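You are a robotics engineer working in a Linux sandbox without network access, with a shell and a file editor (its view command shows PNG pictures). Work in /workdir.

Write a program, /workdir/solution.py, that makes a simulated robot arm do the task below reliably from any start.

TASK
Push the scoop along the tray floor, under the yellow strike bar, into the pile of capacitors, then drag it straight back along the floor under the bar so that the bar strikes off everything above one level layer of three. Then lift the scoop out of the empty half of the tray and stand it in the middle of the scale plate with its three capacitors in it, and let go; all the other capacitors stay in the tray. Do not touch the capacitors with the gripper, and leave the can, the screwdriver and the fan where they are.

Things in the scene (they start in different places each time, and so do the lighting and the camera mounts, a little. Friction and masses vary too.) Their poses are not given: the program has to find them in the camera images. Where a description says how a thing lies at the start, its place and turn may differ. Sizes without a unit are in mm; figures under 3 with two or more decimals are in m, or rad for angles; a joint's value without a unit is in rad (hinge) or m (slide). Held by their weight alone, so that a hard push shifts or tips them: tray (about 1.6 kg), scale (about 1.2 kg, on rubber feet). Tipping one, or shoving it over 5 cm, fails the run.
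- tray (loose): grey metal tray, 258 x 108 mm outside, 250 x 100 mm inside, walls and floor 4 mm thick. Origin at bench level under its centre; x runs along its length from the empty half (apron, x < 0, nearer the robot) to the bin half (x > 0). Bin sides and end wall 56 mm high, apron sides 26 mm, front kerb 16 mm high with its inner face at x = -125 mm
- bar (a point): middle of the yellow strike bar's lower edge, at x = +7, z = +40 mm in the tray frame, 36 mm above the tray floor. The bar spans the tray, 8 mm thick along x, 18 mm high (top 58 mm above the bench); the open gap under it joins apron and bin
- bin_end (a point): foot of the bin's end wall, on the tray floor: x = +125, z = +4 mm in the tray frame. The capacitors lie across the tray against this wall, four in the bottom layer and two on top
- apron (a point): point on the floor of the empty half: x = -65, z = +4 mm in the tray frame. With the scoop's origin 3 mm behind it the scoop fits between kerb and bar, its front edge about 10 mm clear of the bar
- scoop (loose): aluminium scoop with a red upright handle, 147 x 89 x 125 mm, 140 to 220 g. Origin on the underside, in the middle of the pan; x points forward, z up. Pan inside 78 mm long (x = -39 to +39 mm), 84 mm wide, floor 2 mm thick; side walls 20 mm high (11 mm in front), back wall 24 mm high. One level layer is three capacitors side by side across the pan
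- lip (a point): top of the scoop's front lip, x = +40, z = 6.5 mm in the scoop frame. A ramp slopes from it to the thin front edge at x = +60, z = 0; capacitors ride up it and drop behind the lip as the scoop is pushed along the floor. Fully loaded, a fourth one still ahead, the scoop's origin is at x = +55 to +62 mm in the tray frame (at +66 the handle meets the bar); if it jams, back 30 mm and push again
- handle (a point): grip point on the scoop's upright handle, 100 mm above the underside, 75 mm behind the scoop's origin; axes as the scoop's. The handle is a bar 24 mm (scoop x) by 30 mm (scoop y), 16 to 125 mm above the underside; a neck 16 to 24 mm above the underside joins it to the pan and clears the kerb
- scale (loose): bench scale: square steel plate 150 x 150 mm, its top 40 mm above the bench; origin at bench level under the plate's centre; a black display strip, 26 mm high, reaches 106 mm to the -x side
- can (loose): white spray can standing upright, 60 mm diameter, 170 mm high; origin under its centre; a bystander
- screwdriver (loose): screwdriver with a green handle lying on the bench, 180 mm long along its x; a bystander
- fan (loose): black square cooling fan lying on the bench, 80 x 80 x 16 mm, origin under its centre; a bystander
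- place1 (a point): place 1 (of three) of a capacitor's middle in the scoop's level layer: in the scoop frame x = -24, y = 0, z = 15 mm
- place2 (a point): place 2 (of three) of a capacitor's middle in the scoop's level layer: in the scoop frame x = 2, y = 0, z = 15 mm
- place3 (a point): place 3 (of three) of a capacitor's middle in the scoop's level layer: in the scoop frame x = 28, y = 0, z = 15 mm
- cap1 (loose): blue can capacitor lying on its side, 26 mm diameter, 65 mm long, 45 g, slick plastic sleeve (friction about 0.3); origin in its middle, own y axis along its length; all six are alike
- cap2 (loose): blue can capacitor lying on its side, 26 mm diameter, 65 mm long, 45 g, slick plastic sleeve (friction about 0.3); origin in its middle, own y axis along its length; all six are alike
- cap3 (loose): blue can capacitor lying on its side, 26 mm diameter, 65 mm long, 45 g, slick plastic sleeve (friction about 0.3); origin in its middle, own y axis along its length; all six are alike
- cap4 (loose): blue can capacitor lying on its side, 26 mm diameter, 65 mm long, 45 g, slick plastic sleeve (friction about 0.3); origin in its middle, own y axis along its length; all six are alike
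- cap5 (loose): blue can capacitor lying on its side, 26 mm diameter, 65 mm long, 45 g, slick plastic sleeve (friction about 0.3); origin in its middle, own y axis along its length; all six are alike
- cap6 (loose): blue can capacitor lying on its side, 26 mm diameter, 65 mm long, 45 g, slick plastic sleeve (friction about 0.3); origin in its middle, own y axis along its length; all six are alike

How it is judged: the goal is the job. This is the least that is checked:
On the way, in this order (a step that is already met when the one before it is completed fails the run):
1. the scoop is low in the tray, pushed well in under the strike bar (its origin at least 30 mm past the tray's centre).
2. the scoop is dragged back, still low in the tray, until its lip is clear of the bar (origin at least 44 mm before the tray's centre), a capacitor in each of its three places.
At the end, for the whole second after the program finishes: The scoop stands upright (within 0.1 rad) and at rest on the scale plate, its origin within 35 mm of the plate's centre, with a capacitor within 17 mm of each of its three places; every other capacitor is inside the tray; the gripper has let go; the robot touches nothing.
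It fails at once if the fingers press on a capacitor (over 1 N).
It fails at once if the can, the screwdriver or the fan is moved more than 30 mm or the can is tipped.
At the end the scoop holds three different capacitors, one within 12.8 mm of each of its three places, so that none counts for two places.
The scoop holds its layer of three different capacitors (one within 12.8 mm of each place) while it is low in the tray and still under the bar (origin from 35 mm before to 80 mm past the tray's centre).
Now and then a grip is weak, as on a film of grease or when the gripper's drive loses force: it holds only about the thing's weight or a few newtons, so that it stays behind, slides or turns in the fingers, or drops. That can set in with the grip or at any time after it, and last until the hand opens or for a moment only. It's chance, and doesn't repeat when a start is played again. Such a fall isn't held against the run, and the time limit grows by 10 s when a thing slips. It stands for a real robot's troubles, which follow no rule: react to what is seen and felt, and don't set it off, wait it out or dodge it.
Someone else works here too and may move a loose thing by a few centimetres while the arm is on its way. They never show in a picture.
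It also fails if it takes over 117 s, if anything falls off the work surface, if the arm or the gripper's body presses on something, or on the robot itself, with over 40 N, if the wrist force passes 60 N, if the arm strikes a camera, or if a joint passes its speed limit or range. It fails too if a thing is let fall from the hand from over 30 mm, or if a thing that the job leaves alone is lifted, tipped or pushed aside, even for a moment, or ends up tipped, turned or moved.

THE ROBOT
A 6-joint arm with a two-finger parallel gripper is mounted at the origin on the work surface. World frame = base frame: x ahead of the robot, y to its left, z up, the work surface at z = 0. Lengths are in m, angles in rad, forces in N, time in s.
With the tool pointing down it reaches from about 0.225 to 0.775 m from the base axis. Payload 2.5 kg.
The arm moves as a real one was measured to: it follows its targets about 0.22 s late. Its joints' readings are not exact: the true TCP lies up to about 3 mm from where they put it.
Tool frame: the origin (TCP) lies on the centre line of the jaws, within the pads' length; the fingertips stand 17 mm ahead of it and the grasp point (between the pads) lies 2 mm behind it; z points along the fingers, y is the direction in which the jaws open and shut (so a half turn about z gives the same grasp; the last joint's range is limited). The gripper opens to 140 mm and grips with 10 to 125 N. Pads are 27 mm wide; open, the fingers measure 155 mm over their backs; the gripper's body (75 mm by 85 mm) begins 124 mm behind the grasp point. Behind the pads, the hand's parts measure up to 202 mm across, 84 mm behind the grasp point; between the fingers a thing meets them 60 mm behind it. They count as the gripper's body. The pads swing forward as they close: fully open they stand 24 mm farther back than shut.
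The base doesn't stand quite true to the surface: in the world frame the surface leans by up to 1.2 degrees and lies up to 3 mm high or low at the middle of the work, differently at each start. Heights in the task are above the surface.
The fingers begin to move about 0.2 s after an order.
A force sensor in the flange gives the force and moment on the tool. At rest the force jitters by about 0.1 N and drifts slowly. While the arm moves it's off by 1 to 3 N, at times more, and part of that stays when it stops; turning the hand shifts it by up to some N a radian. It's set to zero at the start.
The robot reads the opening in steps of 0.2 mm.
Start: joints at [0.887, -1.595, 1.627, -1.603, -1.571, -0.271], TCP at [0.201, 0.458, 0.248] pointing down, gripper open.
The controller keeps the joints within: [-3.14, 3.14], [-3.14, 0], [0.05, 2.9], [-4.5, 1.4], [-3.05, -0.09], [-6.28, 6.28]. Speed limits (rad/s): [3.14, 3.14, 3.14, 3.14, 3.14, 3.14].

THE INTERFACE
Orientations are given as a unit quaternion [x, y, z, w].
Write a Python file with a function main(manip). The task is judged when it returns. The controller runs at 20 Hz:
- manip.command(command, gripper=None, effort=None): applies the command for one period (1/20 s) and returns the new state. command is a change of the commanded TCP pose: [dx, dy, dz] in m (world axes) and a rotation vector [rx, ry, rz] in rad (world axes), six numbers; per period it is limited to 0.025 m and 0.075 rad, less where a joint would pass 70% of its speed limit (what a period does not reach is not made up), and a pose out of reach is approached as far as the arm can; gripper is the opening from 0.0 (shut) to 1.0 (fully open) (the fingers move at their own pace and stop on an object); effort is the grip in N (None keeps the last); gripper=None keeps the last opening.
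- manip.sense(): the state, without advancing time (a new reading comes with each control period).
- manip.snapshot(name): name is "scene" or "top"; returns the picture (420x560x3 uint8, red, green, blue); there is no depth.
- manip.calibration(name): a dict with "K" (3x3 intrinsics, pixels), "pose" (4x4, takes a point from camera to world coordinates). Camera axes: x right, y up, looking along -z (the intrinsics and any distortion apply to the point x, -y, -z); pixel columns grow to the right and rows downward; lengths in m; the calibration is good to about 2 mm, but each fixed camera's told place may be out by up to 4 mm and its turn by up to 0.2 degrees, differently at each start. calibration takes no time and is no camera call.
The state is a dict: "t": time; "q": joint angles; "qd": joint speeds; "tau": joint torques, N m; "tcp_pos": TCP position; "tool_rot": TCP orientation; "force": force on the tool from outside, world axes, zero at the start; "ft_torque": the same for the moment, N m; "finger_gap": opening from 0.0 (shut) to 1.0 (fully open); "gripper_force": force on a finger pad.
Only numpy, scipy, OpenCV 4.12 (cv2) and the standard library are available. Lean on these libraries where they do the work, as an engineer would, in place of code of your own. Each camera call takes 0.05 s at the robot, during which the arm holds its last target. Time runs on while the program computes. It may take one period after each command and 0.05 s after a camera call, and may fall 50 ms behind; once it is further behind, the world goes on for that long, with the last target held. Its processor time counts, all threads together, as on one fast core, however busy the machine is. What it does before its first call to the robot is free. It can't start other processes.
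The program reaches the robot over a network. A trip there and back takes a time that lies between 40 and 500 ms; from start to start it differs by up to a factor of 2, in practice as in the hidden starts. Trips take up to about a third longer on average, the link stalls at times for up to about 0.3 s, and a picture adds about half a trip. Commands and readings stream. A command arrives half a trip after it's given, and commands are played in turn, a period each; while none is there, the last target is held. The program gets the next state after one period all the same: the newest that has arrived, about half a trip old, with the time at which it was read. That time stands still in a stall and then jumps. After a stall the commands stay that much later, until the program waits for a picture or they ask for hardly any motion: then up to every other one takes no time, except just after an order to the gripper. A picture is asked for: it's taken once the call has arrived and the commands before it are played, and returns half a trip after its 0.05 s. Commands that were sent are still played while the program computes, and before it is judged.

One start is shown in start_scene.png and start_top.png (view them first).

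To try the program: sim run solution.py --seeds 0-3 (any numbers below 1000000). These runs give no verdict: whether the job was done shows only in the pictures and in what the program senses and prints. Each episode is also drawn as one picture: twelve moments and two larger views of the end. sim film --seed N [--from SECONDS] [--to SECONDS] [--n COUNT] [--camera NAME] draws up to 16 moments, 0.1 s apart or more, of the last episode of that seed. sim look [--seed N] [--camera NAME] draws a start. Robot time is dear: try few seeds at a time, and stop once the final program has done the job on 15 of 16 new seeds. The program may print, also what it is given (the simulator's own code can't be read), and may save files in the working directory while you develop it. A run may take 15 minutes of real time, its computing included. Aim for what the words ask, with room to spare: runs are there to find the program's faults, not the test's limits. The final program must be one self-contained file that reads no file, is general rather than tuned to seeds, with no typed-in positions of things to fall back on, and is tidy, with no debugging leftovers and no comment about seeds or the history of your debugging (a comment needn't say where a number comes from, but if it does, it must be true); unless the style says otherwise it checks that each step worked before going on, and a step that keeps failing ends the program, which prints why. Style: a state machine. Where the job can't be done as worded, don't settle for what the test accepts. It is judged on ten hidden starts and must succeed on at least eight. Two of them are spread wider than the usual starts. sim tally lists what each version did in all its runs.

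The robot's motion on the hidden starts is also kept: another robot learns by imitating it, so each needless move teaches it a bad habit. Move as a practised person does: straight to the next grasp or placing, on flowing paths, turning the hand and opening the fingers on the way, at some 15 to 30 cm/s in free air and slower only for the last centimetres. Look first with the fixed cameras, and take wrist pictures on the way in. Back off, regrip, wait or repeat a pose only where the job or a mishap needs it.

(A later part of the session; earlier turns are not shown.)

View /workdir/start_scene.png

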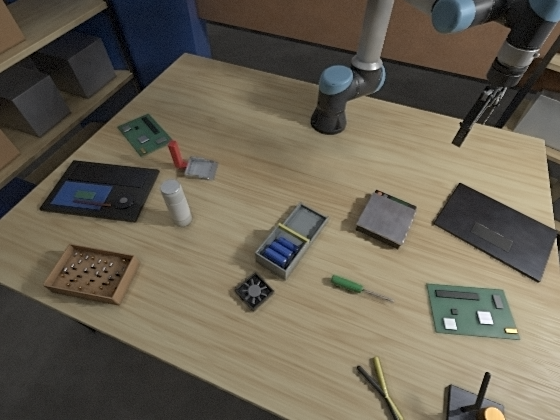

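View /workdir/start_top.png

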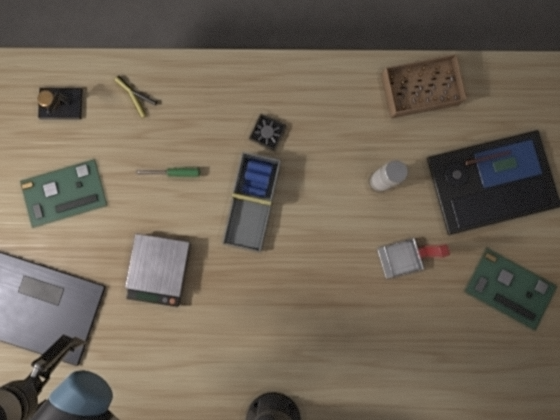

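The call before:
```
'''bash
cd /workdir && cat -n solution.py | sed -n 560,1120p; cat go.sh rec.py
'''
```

```text
   560	
   561	    def move(self, legs, stop=lambda: False):
   562	        """Follow the legs. Returns False, having braked, if stop() cut the move short."""
   563	        before = self.target
   564	        for p in self.plan(legs):
   565	            if stop():
   566	                pace = self.target - before
   567	                for share in (0.6, 0.3):
   568	                    self.step(self.target + share * pace)
   569	                return False
   570	            before = self.target
   571	            self.step(p)
   572	        return True
   573	
   574	    def touch_down(self, legs, depth):
   575	        """Follow the legs, then creep down by up to depth. Returns whether something was touched.
   576	
   577	        The target never leads the arm by more than 1.8 mm, which bounds the force however late the
   578	        readings are; on contact it returns to the height at which the contact was felt.
   579	        """
   580	        def touching():
   581	            return self.force[2] > CONTACT
   582	
   583	        for p in self.plan(legs):
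   584	            if touching():
   585	                break
   586	            self.step(p)
   587	        lowest = self.target[2] - depth
   588	        for _ in range(round(depth / (0.05 * MM))):
   589	            height = self.tcp[2, 3]
   590	            if touching():
   591	                self.step(shifted(self.target, z=min(height - self.target[2], 0.02)))
   592	                return True
   593	            if height < lowest:
   594	                break
   595	            self.step(shifted(self.target, z=np.clip(height - 1.8 * MM - self.target[2], -0.3 * MM, 0)))
   596	        return False
   597	
   598	
   599	# ---------------------------------------------------------------- the job
   600	GRIP_HEIGHT = 90 * MM    # of the TCP above the scoop's underside
   601	OPENING = 60 * MM
   602	OVER_HANDLE = 65 * MM    # rise of the TCP from the grip that takes the fingertips clear of the handle
   603	OVER_CAN = 215 * MM      # height of the TCP at which the fingertips clear the can
   604	CARRY_HEIGHT = 70 * MM   # of the scoop's underside; clears the tray and the scale
   605	OVER_PLATE = 14 * MM     # the same, above the plate, for the last look before placing
   606	SKIM = TRAY_FLOOR + 0.5 * MM
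   607	# Places of the scoop's origin along the tray.
   608	APRON = -70 * MM         # midway between kerb and bar
   609	ROW_OF_FIVE = 35 * MM    # three capacitors in the pan and two ahead reach from its back wall to the end wall
   610	FULL_DEPTH = 57 * MM     # the same with one ahead
   611	JAM_MOMENT = 1.2         # N m at the wrist; less than it takes to slide the tray
   612	MAX_SHOVE = 36 * MM      # of the tray, all pushes together
   613	SURE = 0.7               # score from which a thing counts as found
   614	MAX_VISITS = 5
   615	
   616	
   617	class GiveUp(Exception):
   618	    pass
   619	
   620	
   621	class Grip:
   622	    """A way of holding the handle: the TCP in the scoop's frame, the width between the pads, the force."""
   623	
   624	    def __init__(self, yaw, width, effort):
   625	        self.pose, self.width, self.effort = level(-75 * MM, 0, GRIP_HEIGHT, yaw) @ DOWN, width, effort
   626	
   627	
   628	# With the pads in front of and behind the handle, neither load nor push can pivot the scoop in the fingers.
   629	# The grip from the sides relies on friction for that and is only used when the can is in the way.
   630	FORE_AND_AFT = [Grip(yaw, 24 * MM, 40) for yaw in (np.pi / 2, -np.pi / 2)]
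   631	SIDEWAYS = [Grip(yaw, 30 * MM, 100) for yaw in (0, np.pi)]
   632	
   633	
   634	class Job:
   635	    """The state machine. Each state does one step, checks it, and returns the next state."""
   636	
   637	    def __init__(self, manip):
   638	        self.manip = manip
   639	        self.arm = self.cameras = self.views = self.first_view = None
   640	        self.scoop = self.tray = self.scale = self.can = None
   641	        self.grip = None
   642	        self.held = None      # the TCP in the scoop's frame, as last measured
   643	        self.firm = True      # the scoop has not slid or turned in the fingers
   644	        self.scooped = False  # the scoop has been pushed home and has not been seen short since
   645	        self.refill = False   # it has been pushed home before
   646	        self.shoved = 0.0     # how far jams have moved the tray
   647	        self.packs_at = ROW_OF_FIVE
   648	        self.skim = SKIM
   649	
   650	    def run(self):
   651	        visits, state = Counter(), self.survey_bench
   652	        while state:
   653	            visits[state] += 1
   654	            if visits[state] > MAX_VISITS:
   655	                raise GiveUp(f"the step '{state.__name__}' keeps failing")
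   656	            note("STATE", state.__name__)
   657	            state = state()
   658	
   659	    # ---- seeing
   660	    def look(self):
   661	        """Take both pictures. The scene camera comes last, when the arm has settled."""
   662	        self.views = [View(camera, self.manip.snapshot(name)) for name, camera in zip(("top", "scene"), self.cameras)]
   663	        self.arm.refresh()
   664	
   665	    def views_past(self, *screens):
   666	        """The latest views without the hand, the can and any further screens."""
   667	        screens += (apply(self.can, ROUND_CAN), *(apply(self.arm.tcp, box) for box in HAND))
   668	        return [view.without(screens) for view in self.views]
   669	
   670	    def views_past_scoop(self):
   671	        return self.views_past(apply(self.scoop, corners_of(PAN)), apply(self.scoop, corners_of(STALK)))
   672	
   673	    def check_grip(self):
   674	        """Find the handle's foot in the scene picture, and judge whether it has slid or turned in the fingers."""
   675	        tcp, scene = self.arm.tcp, self.views[1:]
   676	        # Between the pads it can slide down or across them, and turn about the jaws' axis.
   677	        slips = np.array(list(itertools.product(np.arange(-8, 9, 4) * MM, np.arange(0, 56, 3) * MM,
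   678	                                                np.arange(-7, 8) * 0.07)))
   679	        poses = [tcp @ frame((across, 0, down), (0, turn, 0)) @ inv(self.held) for across, down, turn in slips]
   680	        scores = score(HANDLE, scene, poses)
   681	        slight = (slips[:, 1] < 7 * MM) & (np.abs(slips[:, 2]) < 0.01)
   682	        steady = scores[slight].max() > max(scores.max() - 0.05, SURE)
   683	        note("grip", scores[slight].max(), scores.max(), slips[scores.argmax()])
   684	        self.scoop = tcp @ inv(self.held) if steady else poses[scores.argmax()]
   685	        self.held = inv(self.scoop) @ tcp
   686	        self.firm = self.firm and steady and not self.weak()
   687	
   688	    def check_nothing_spilt(self):
   689	        """Give up if blue has turned up anywhere but in the tray and the scoop."""
   690	        spots = WORK_AREA[::2, ::2] + 20 * MM * UP
   691	        before = cv2.dilate(self.first_view.shows("blue", spots), np.ones((5, 5)))
   692	        spilt = (self.views[0].shows("blue", spots) - before > 0.8) & (self.views[1].shows("blue", spots) > 0.8)
   693	        spilt &= (TRAY.distance(self.tray, spots) > 0.01) & (SCOOP.distance(self.scoop, spots) > 0.02)
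   694	        note("spilt", spilt.sum())
   695	        if spilt.sum() > 8:
   696	            raise GiveUp("a capacitor lies outside the tray, where the scoop cannot get it")
   697	
   698	    # ---- holding and moving
   699	    def dropped(self):
   700	        return abs(self.arm.gap - self.grip.width) > 5 * MM
   701	
   702	    def weak(self):
   703	        return self.dropped() or self.arm.state["gripper_force"] < self.grip.effort / 3
   704	
   705	    def holding_at(self, scoop):
   706	        """The waypoint that puts the held scoop at the given pose."""
   707	        return waypoint(scoop @ self.held, self.arm.target[5])
   708	
   709	    def in_tray(self, x, z):
   710	        return self.holding_at(self.tray @ level(x, 0, z))
   711	
   712	    def scoop_in_tray(self):
   713	        """Where the held scoop's origin is in the tray's frame, by the arm's latest reading."""
   714	        return (inv(self.tray) @ self.arm.tcp @ inv(self.held))[:3, 3]
   715	
   716	    def stands_in_tray(self):
   717	        x, y, z = (inv(self.tray) @ self.scoop)[:3, 3]
   718	        return -0.09 < x < 0.07 and abs(y) < 0.01 and abs(z - TRAY_FLOOR) < 7 * MM and tilt_of(self.scoop) < 0.1
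   719	
   720	    def stands_on_scale(self):
   721	        offset = self.scoop[:3, 3] - self.scale[:3, 3]
   722	        return norm(offset[:2]) < 0.02 and abs(offset[2] - PLATE_TOP) < 8 * MM and tilt_of(self.scoop) < 0.1
   723	
   724	    def can_clearance(self, tcp, held=None):
   725	        """The room between the can and the hand, with the scoop if held, at a TCP frame."""
   726	        can = apply(inv(tcp), self.can[:3, 3])[:2]
   727	        room = norm(can - np.clip(can, (-0.022, -0.08), (0.022, 0.08)))
   728	        if held is not None:
   729	            room = min(room, SCOOP.distance(tcp @ inv(held), self.can[:3, 3]))
   730	        return room - CAN_RADIUS
   731	
   732	    def carry(self, goal, settle):
   733	        """Lift the scoop, take it to a pose, round the can if need be, and look. Returns False if it is dropped."""
   734	        arm, end = self.arm, self.holding_at(goal)
   735	        rise = CARRY_HEIGHT - goal[2, 3]
   736	        lifted = np.r_[arm.target[:2], end[2] + rise, arm.target[3:]]
   737	        away = lifted[:2] - self.can[:2, 3]
   738	        away /= norm(away)
   739	        other_way = end - (0, 0, 0, 0, 0, 2 * np.pi * np.sign(end[5] - lifted[5]))
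   740	        routes = [[(lifted, BRISK), (shifted(lifted, *away * detour), BRISK),
   741	                   (shifted(finish, z=rise), FAST), (finish, BRISK)]
   742	                  for finish in (end, other_way) if abs(arm.wrist_at(finish)) < WRIST_RANGE
   743	                  for detour in (0, 0.04, 0.08, 0.13)]
   744	        enough = min(0.035, *(self.can_clearance(tool_frame(p), self.held) - 3 * MM for p in (lifted, end)))
   745	        rooms = []
   746	        for route in routes:
   747	            rooms.append(min(self.can_clearance(tool_frame(p), self.held) for p in arm.plan(route)[::2]))
   748	            if rooms[-1] >= enough:
   749	                break
   750	        note("rooms", np.array(rooms), enough)
   751	
   752	        def lost():
   753	            self.scoop, self.firm = arm.tcp @ inv(self.held), self.firm and not self.weak()
   754	            return self.dropped()
   755	
   756	        if arm.move(routes[np.argmax(rooms)], lost):
   757	            arm.hold(settle)
   758	            self.look()
   759	        return not lost()
   760	
   761	    def open_fingers(self):
   762	        arm = self.arm
   763	        arm.step(gap=OPENING)
   764	        if not arm.wait(lambda: arm.gap > self.grip.width + 8 * MM, 2.0):
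   765	            raise GiveUp("the fingers do not open")
   766	
   767	    # ---- states
   768	    def survey_bench(self):
   769	        """Find the bench plane and the things on it."""
   770	        self.views = [View(Camera(*(self.manip.calibration(name)[key] for key in ("K", "pose"))),
   771	                           self.manip.snapshot(name)) for name in ("top", "scene")]
   772	        bench, self.cameras = survey(self.views)
   773	        for view, camera in zip(self.views, self.cameras):
   774	            view.camera = camera
   775	        found = []
   776	        for name, model in (("scoop", SCOOP), ("tray", TRAY), ("scale", SCALE), ("can", CAN)):
   777	            pose, quality = search(model, self.views, taken=found if model is CAN else ())
   778	            note(name, pose, quality)
   779	            if quality < SURE:
   780	                print(f"The {name} is not to be seen.")
   781	                return self.survey_bench
   782	            found.append((model, pose))
   783	        scoop, tray, self.scale, self.can = (pose for _, pose in found)
   784	        self.scoop, self.tray = refine(SCOOP, self.views, scoop), refine(TRAY, self.views, tray)
   785	        self.first_view, self.arm = self.views[0], Arm(self.manip, bench)
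   786	        note("bench", bench, *[c.pose for c in self.cameras])
   787	        note("start", self.scoop, self.tray)
   788	        return self.approach
   789	
   790	    def approach(self):
   791	        """Bring the hand over the handle, turning it and setting the fingers on the way."""
   792	        arm = self.arm
   793	
   794	        def turning(grip):
   795	            at_scoop = waypoint(self.scoop @ grip.pose, arm.target[5])
   796	            at_tray = waypoint(self.tray @ grip.pose, at_scoop[5])
   797	            at_scale = shifted(at_tray, *(self.scale - self.tray)[:3, 3])
   798	            wound_up = max(abs(arm.wrist_at(p)) for p in (at_tray, at_scale)) > WRIST_RANGE - 0.4
   799	            return wound_up, abs(at_scoop[5] - arm.target[5])
   800	
   801	        self.grip = max((min(grips, key=turning) for grips in (FORE_AND_AFT, SIDEWAYS)),
   802	                        key=lambda grip: min(self.can_clearance(self.scoop @ grip.pose), 12 * MM))
   803	        self.held = self.grip.pose
   804	        over = self.holding_at(self.scoop @ level(0, 0, OVER_HANDLE))
   805	        high = np.r_[over[:2], max(over[2], OVER_CAN), over[3:]]
   806	        middle = (arm.target + high) / 2
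   807	        middle[:2] *= max(1, 0.32 / norm(middle[:2]))  # bow out from the base
   808	        arm.step(gap=OPENING)
   809	        arm.move([(middle, FAST), (high, FAST), (over, BRISK)])
   810	        return self.check_scoop if norm(self.scoop[2] - (0, 0, 1, 0)) < MM else self.descend
   811	
   812	    def check_scoop(self):
   813	        """A last look before the grasp, since the scoop on the bench may have been moved."""
   814	        self.arm.hold(0.2)
   815	        self.views[1] = View(self.cameras[1], self.manip.snapshot("scene"))
   816	        self.arm.refresh()
   817	        scene = self.views_past()[1:]
   818	        seen = track(SCOOP, scene, self.scoop)
   819	        shift = norm(apply(seen, SCOOP.corners) - apply(self.scoop, SCOOP.corners), axis=1).mean()
   820	        note("relook", seen, shift, score(SCOOP, scene, seen))
   821	        if score(SCOOP, scene, seen)[0] < SURE:
   822	            return self.relocate
   823	        if shift < 6 * MM:  # the first estimate, from both cameras, is the better one
   824	            return self.descend
   825	        self.scoop = seen
   826	        return self.descend if self.can_clearance(seen @ self.held) > 5 * MM else self.approach
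   827	
   828	    def descend(self):
   829	        arm = self.arm
   830	        over = self.holding_at(self.scoop @ level(0, 0, OVER_HANDLE))
   831	        arm.tare()
   832	        if arm.move([(over, BRISK), (self.holding_at(self.scoop), 0.13)], lambda: arm.force[2] > 2 * CONTACT):
   833	            return self.grasp
   834	        return self.relocate
   835	
   836	    def grasp(self):
   837	        self.arm.step(gap=0.0, effort=self.grip.effort)
   838	        if not self.arm.wait(lambda: not self.weak(), 1.6):
   839	            return self.relocate if self.dropped() else self.regrip
   840	        self.firm = True
   841	        if self.stands_in_tray():
   842	            return self.drag_back if self.scooped else self.push
   843	        return self.carry_to_scale if self.scooped else self.carry_to_tray
   844	
   845	    def carry_to_tray(self):
   846	        """Bring the scoop alongside the apron, where both cameras see it against the wood, and measure both."""
   847	        side = -np.sign((inv(self.tray) @ self.scale)[1, 3])
   848	        stop = max((self.tray @ level(APRON - back, side * aside, CARRY_HEIGHT)
   849	                    for back, aside in ((0, 0.125), (0.04, 0.125), (0.04, 0.06))),
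   850	                   key=lambda pose: min(SCOOP.distance(pose, self.can[:3, 3]) - CAN_RADIUS, 0.035))
   851	        if not self.carry(stop, settle=0.35):
   852	            return self.relocate
   853	        self.check_grip()
   854	        expected = self.scoop
   855	        jaws = np.round(np.abs(self.grip.pose[:3, 1]))
   856	        freedom = np.r_[[5 * MM] * 3, jaws * (0.0 if self.firm else 0.1)]
   857	        self.scoop = refine(SCOOP, self.views_past(), expected, freedom)
   858	        note("zfit", inv(expected) @ self.scoop)
   859	        if self.firm and self.scoop[2, 3] > expected[2, 3] - 4 * MM:  # within the cameras' error: trust the arm
   860	            self.scoop[2, 3] = expected[2, 3]
   861	        self.held = inv(self.scoop) @ self.arm.tcp
   862	        views = self.views_past_scoop()
   863	        self.tray = track(TRAY, views, self.tray)
   864	        note("tray", self.tray, self.held, score(TRAY, views, self.tray))
   865	        if np.min([view.shows("blue", apply(self.tray, LANDING)) for view in views], 0).max() > 0.8:
   866	            raise GiveUp("a capacitor lies in the empty half of the tray, where the scoop has to go in")
   867	        return self.lower_into_tray if score(TRAY, views, self.tray)[0] > SURE else self.carry_to_tray
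   868	
   869	    def lower_into_tray(self):
   870	        """Swing in over the apron and come down until the floor is felt."""
   871	        arm = self.arm
   872	        margin = 2.5 * MM if self.firm else 10 * MM
   873	        legs = [(self.in_tray(APRON, CARRY_HEIGHT), BRISK), (self.in_tray(APRON, 0.03), 0.12),
   874	                (self.in_tray(APRON, TRAY_FLOOR + margin), 0.07)]
   875	        arm.tare()
   876	        touched = arm.touch_down(legs, depth=margin + 6 * MM)
   877	        self.scoop = arm.tcp @ inv(self.held)
   878	        error = self.scoop_in_tray()[2] - TRAY_FLOOR
   879	        note("touch", touched, error)
   880	        if self.dropped():
   881	            return self.relocate
   882	        if error > margin + 4 * MM:  # caught on a wall
   883	            return self.carry_to_tray
   884	        self.scoop = self.tray @ level(APRON, 0, TRAY_FLOOR)
   885	        if not (touched and self.firm) or self.weak():
   886	            return self.regrip
   887	        self.held = level(0, 0, error) @ self.held
   888	        return self.push
   889	
   890	    def push(self):
   891	        """Push along the floor into the pile until the capacitors are packed against the end wall."""
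   892	        arm, start = self.arm, self.scoop_in_tray()[0]
   893	        strained = []  # the depths of the latest unbroken run of readings that show the strain of a jam
   894	
   895	        def jammed():
   896	            depth = self.scoop_in_tray()[0]
   897	            if depth > start + 5 * MM and arm.moment @ self.tray[:3, 1] > JAM_MOMENT:
   898	                strained.append(depth)
   899	            else:
   900	                strained.clear()
   901	            return len(strained) >= 3 or self.weak()
   902	
   903	        # The readings come late, so stop just past where the pile should pack, rather than shove the tray along,
   904	        # and only go on to the full depth if it has not packed there.
   905	        packs_at = ROW_OF_FIVE - CAPACITOR if self.refill else self.packs_at
   906	        for stage in ([(start, 0.01), (-0.025, 0.09), (packs_at - 5 * MM, 0.055), (packs_at + 6 * MM, 0.035)],
   907	                      [(FULL_DEPTH, 0.02)]):
   908	            legs = [(self.in_tray(x, self.skim), speed) for x, speed in stage if x >= start]
   909	            if arm.move(legs, jammed):
   910	                arm.wait(lambda: jammed() or arm.arrived() and not strained, 1.5)
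   911	            if len(strained) >= 3 or self.weak():
   912	                break
   913	        if self.weak():
   914	            return self.put_down
   915	        reached = (inv(self.tray) @ tool_frame(arm.target) @ inv(self.held))[0, 3]
   916	        note("jam", np.array(strained), reached)
   917	        # On a refill the pile lies flat and packs sooner.
   918	        if not strained or strained[0] > ROW_OF_FIVE - 8 * MM or self.refill:
   919	            self.tray = self.tray @ level(reached - strained[0] - MM if strained else 0, 0, 0)
   920	            self.scooped, self.refill, self.skim = True, True, SKIM
   921	            return self.drag_back
   922	        self.packs_at = strained[0]
   923	        return self.back_off
   924	
   925	    def back_off(self):
   926	        """The push jammed short: back 30 mm, see how far the tray has gone, and push again.
   927	
   928	        The next push runs a little higher, so that the ramp lifts a capacitor out of the packed row.
   929	        """
   930	        print("The scoop has jammed.")
   931	        self.skim = SKIM + 4 * MM
   932	        self.arm.move([(self.in_tray(max(self.packs_at - 0.03, APRON), SKIM), 0.06)])
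   933	        self.look()
   934	        self.scoop = self.arm.tcp @ inv(self.held)
   935	        tray = track(TRAY, self.views_past_scoop()[1:], self.tray)
   936	        self.shoved += norm((tray - self.tray)[:2, 3])
   937	        self.tray = tray
   938	        note("shoved", tray, self.shoved)
   939	        if self.shoved > MAX_SHOVE:
   940	            raise GiveUp("the scoop keeps jamming, and another push would move the tray too far")
   941	        return self.push
   942	
   943	    def drag_back(self):
   944	        """Drag straight back along the floor, under the bar, to the middle of the apron."""
   945	        if not self.arm.move([(self.in_tray(APRON, SKIM), 0.08)], self.dropped) or self.weak():
   946	            return self.put_down
   947	        return self.lift_out
   948	
   949	    def lift_out(self):
   950	        """Raise the scoop off the floor, and check grip and load before leaving the tray."""
   951	        self.arm.move([(self.in_tray(APRON, 0.022), GENTLE)])
   952	        self.look()
   953	        self.check_grip()
   954	        if not self.firm:
   955	            return self.put_down
   956	        self.scooped = holds_layer(self.views[1], self.scoop)
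   957	        if not self.scooped:
   958	            print("The scoop is short of a full layer.")
   959	            return self.carry_to_tray
   960	        self.scale = track(SCALE, self.views_past_scoop(), self.scale)
   961	        note("scale", self.scale)
   962	        return self.carry_to_scale
   963	
   964	    def carry_to_scale(self):
   965	        """Bring the scoop over the plate, and see that the scale is still there."""
   966	        if not self.carry(level(*self.scale[:2, 3], PLATE_TOP + OVER_PLATE, yaw_of(self.scoop)), settle=0.0):
   967	            return self.relocate
   968	        self.check_grip()
   969	        views = self.views_past_scoop()
   970	        seen = track(SCALE, views, self.scale)
   971	        note("scale", seen, score(SCALE, views, self.scale), score(SCALE, views, seen))
   972	        if score(SCALE, views, seen)[0] > score(SCALE, views, self.scale)[0] + 0.05:
   973	            self.scale = seen
   974	        return self.place
   975	
   976	    def place(self):
   977	        """Stand the scoop on the plate, let go, and raise the hand clear."""
   978	        arm = self.arm
   979	        margin = 3.5 * MM if self.firm else OVER_PLATE
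   980	        goal = self.holding_at(level(*self.scale[:2, 3], PLATE_TOP + margin, yaw_of(self.scoop)))
   981	        arm.tare()
   982	        touched = arm.touch_down([(goal, 0.06)], depth=margin + 8 * MM)
   983	        self.scoop = arm.tcp @ inv(self.held)
   984	        self.scoop[2, 3] = max(self.scoop[2, 3], PLATE_TOP)
   985	        note("touch", touched, self.scoop)
   986	        self.open_fingers()
   987	        arm.move([(waypoint(self.scoop @ level(0, 0, OVER_HANDLE + 0.015) @ self.grip.pose, arm.target[5]), BRISK)])
   988	        return self.verify
   989	
   990	    def verify(self):
   991	        self.look()
   992	        scene = self.views_past()[1:]
   993	        self.scoop = refine(HANDLE, scene, self.scoop, SHIFTED)
   994	        note("final", inv(self.scale) @ self.scoop, score(HANDLE, scene, self.scoop))
   995	        if score(HANDLE, scene, self.scoop)[0] > SURE and self.stands_on_scale() and holds_layer(self.views[1], self.scoop):
   996	            self.check_nothing_spilt()
   997	            print("The scoop stands on the scale with three capacitors.")
   998	            return None
   999	        return self.relocate
  1000	
  1001	    # ---- states for mishaps
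  1002	    def put_down(self):
  1003	        """The grip gave way in or just over the tray: stand the scoop on the tray's floor."""
  1004	        arm = self.arm
  1005	        print("The grip has given way.")
  1006	        arm.wait(arm.arrived, 1.0)
  1007	        x, y, z = self.scoop_in_tray()
  1008	        if self.dropped():
  1009	            self.scoop = self.tray @ level(x, 0, TRAY_FLOOR)
  1010	            return self.relocate
  1011	        self.scoop = self.tray @ level(x, np.clip(y, -4 * MM, 4 * MM), TRAY_FLOOR)
  1012	        if z > TRAY_FLOOR + 5 * MM:
  1013	            arm.tare()
  1014	            arm.touch_down([], depth=z - TRAY_FLOOR)
  1015	        return self.regrip
  1016	
  1017	    def regrip(self):
  1018	        """Open, and take hold afresh of the handle that stands between the fingers."""
  1019	        self.open_fingers()
  1020	        self.held = self.grip.pose
  1021	        self.arm.move([(self.holding_at(self.scoop), GENTLE)])
  1022	        self.arm.tare()
  1023	        return self.grasp
  1024	
  1025	    def relocate(self):
  1026	        """The scoop is not where it should be: swing the hand out of the cameras' way and find it again."""
  1027	        arm = self.arm
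  1028	        print("Looking for the scoop.")
  1029	        self.open_fingers()
  1030	        high = np.r_[arm.target[:2], 0.24, 0, 0, arm.target[5]]
  1031	        bearing = np.arctan2(self.scoop[1, 3], self.scoop[0, 3]) - 0.6
  1032	        arm.move([(high, BRISK), (np.r_[0.38 * np.cos(bearing), 0.38 * np.sin(bearing), high[2:]], FAST)])
  1033	        self.look()
  1034	        scoop = find_by_handle(self.views, self.scoop)
  1035	        note("found", scoop)
  1036	        if scoop is None:
  1037	            return self.relocate
  1038	        if tilt_of(scoop) > 0.9:
  1039	            raise GiveUp("the scoop has fallen over")
  1040	        self.scoop = scoop
  1041	        views = self.views_past_scoop()
  1042	        self.tray, self.scale = track(TRAY, views, self.tray), track(SCALE, views, self.scale)
  1043	        # If it stands on the plate, the tray's floor or the bench, make use of that.
  1044	        grip_point = apply(scoop, HANDLE_MIDDLE)
  1045	        height = (PLATE_TOP if SCALE.distance(self.scale, scoop[:3, 3]) == 0 else
  1046	                  TRAY_FLOOR if TRAY.distance(self.tray, scoop[:3, 3]) == 0 else 0.0)
  1047	        if tilt_of(scoop) < 0.08 and abs(grip_point[2] - HANDLE_MIDDLE[2] - height) < 6 * MM:
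  1048	            yaw = yaw_of(self.tray if height == TRAY_FLOOR else scoop)
  1049	            upright = level(*grip_point[:2], HANDLE_MIDDLE[2] + height, yaw) @ frame(-HANDLE_MIDDLE)
  1050	            self.scoop = refine(HANDLE, self.views, upright, SHIFTED) if height else track(SCOOP, self.views, upright)
  1051	        note("found", self.scoop, self.tray, self.scale)
  1052	        self.check_nothing_spilt()
  1053	        under_bar = self.stands_in_tray() and (inv(self.tray) @ self.scoop)[0, 3] > APRON + 0.03
  1054	        self.scooped = self.scooped and (under_bar or holds_layer(self.views[0], self.scoop))
  1055	        if self.scooped and self.stands_on_scale():
  1056	            print("The scoop stands on the scale with three capacitors.")
  1057	            return None
  1058	        return self.approach
  1059	
  1060	
  1061	def main(manip):
  1062	    try:
  1063	        Job(manip).run()
  1064	    except GiveUp as reason:
  1065	        print("Stopped:", reason)
#!/bin/bash
# usage: go.sh seeds files...
s=$1; shift; cat "$@" rec.py > dev.py; sim run dev.py --seeds $s > run.log; cat run.log
python3 - <<'P'
import re,os
for s,k in re.findall(r'seed (\d+):.*?KEY (\d+)',open('run.log').read(),re.S):
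    if os.path.exists(f'data/r{k}.pkl'): os.rename(f'data/r{k}.pkl',f'data/run{s}.pkl')
P

_main = main
def main(manip):
    import pickle, traceback
    L = {'cal': {n: manip.calibration(n) for n in ('scene', 'top')}, 'st': [], 'img': [], 'notes': NOTES}
    class W:
        def command(s, c, gripper=None, effort=None):
            r = manip.command(c, gripper=gripper, effort=effort); L['st'].append(dict(r, cmd=np.array(c), g=gripper)); return r
        def sense(s): return manip.sense()
        def calibration(s, n): return manip.calibration(n)
        def snapshot(s, n):
            im = manip.snapshot(n); L['img'].append((n, im, manip.sense())); return im
    global CLOCK
    CLOCK = lambda: manip.sense()['t']
    k = '%d' % (L['cal']['top']['pose'][0, 3] * 1e7)
    print('KEY', k)
    try: _main(W())
    except Exception: print(traceback.format_exc())
    finally: pickle.dump(L, open('/workdir/data/r%s.pkl' % k, 'wb'))
NOTES = []
def note(tag, *a):
    NOTES.append((CLOCK(), tag, a))
    def f(x):
        if isinstance(x, np.ndarray) and x.shape == (4, 4):
            return '[%.1f %.1f %.1f | %.1f %.1f %.1f]' % (*(x[:3, 3] * 1e3), *Rotation.from_matrix(x[:3, :3]).as_euler('xyz', degrees=True))
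        return str(np.round(x, 4)) if isinstance(x, (float, np.ndarray, np.floating)) else str(x)
    print('%.2f' % CLOCK(), tag, *map(f, a))
```

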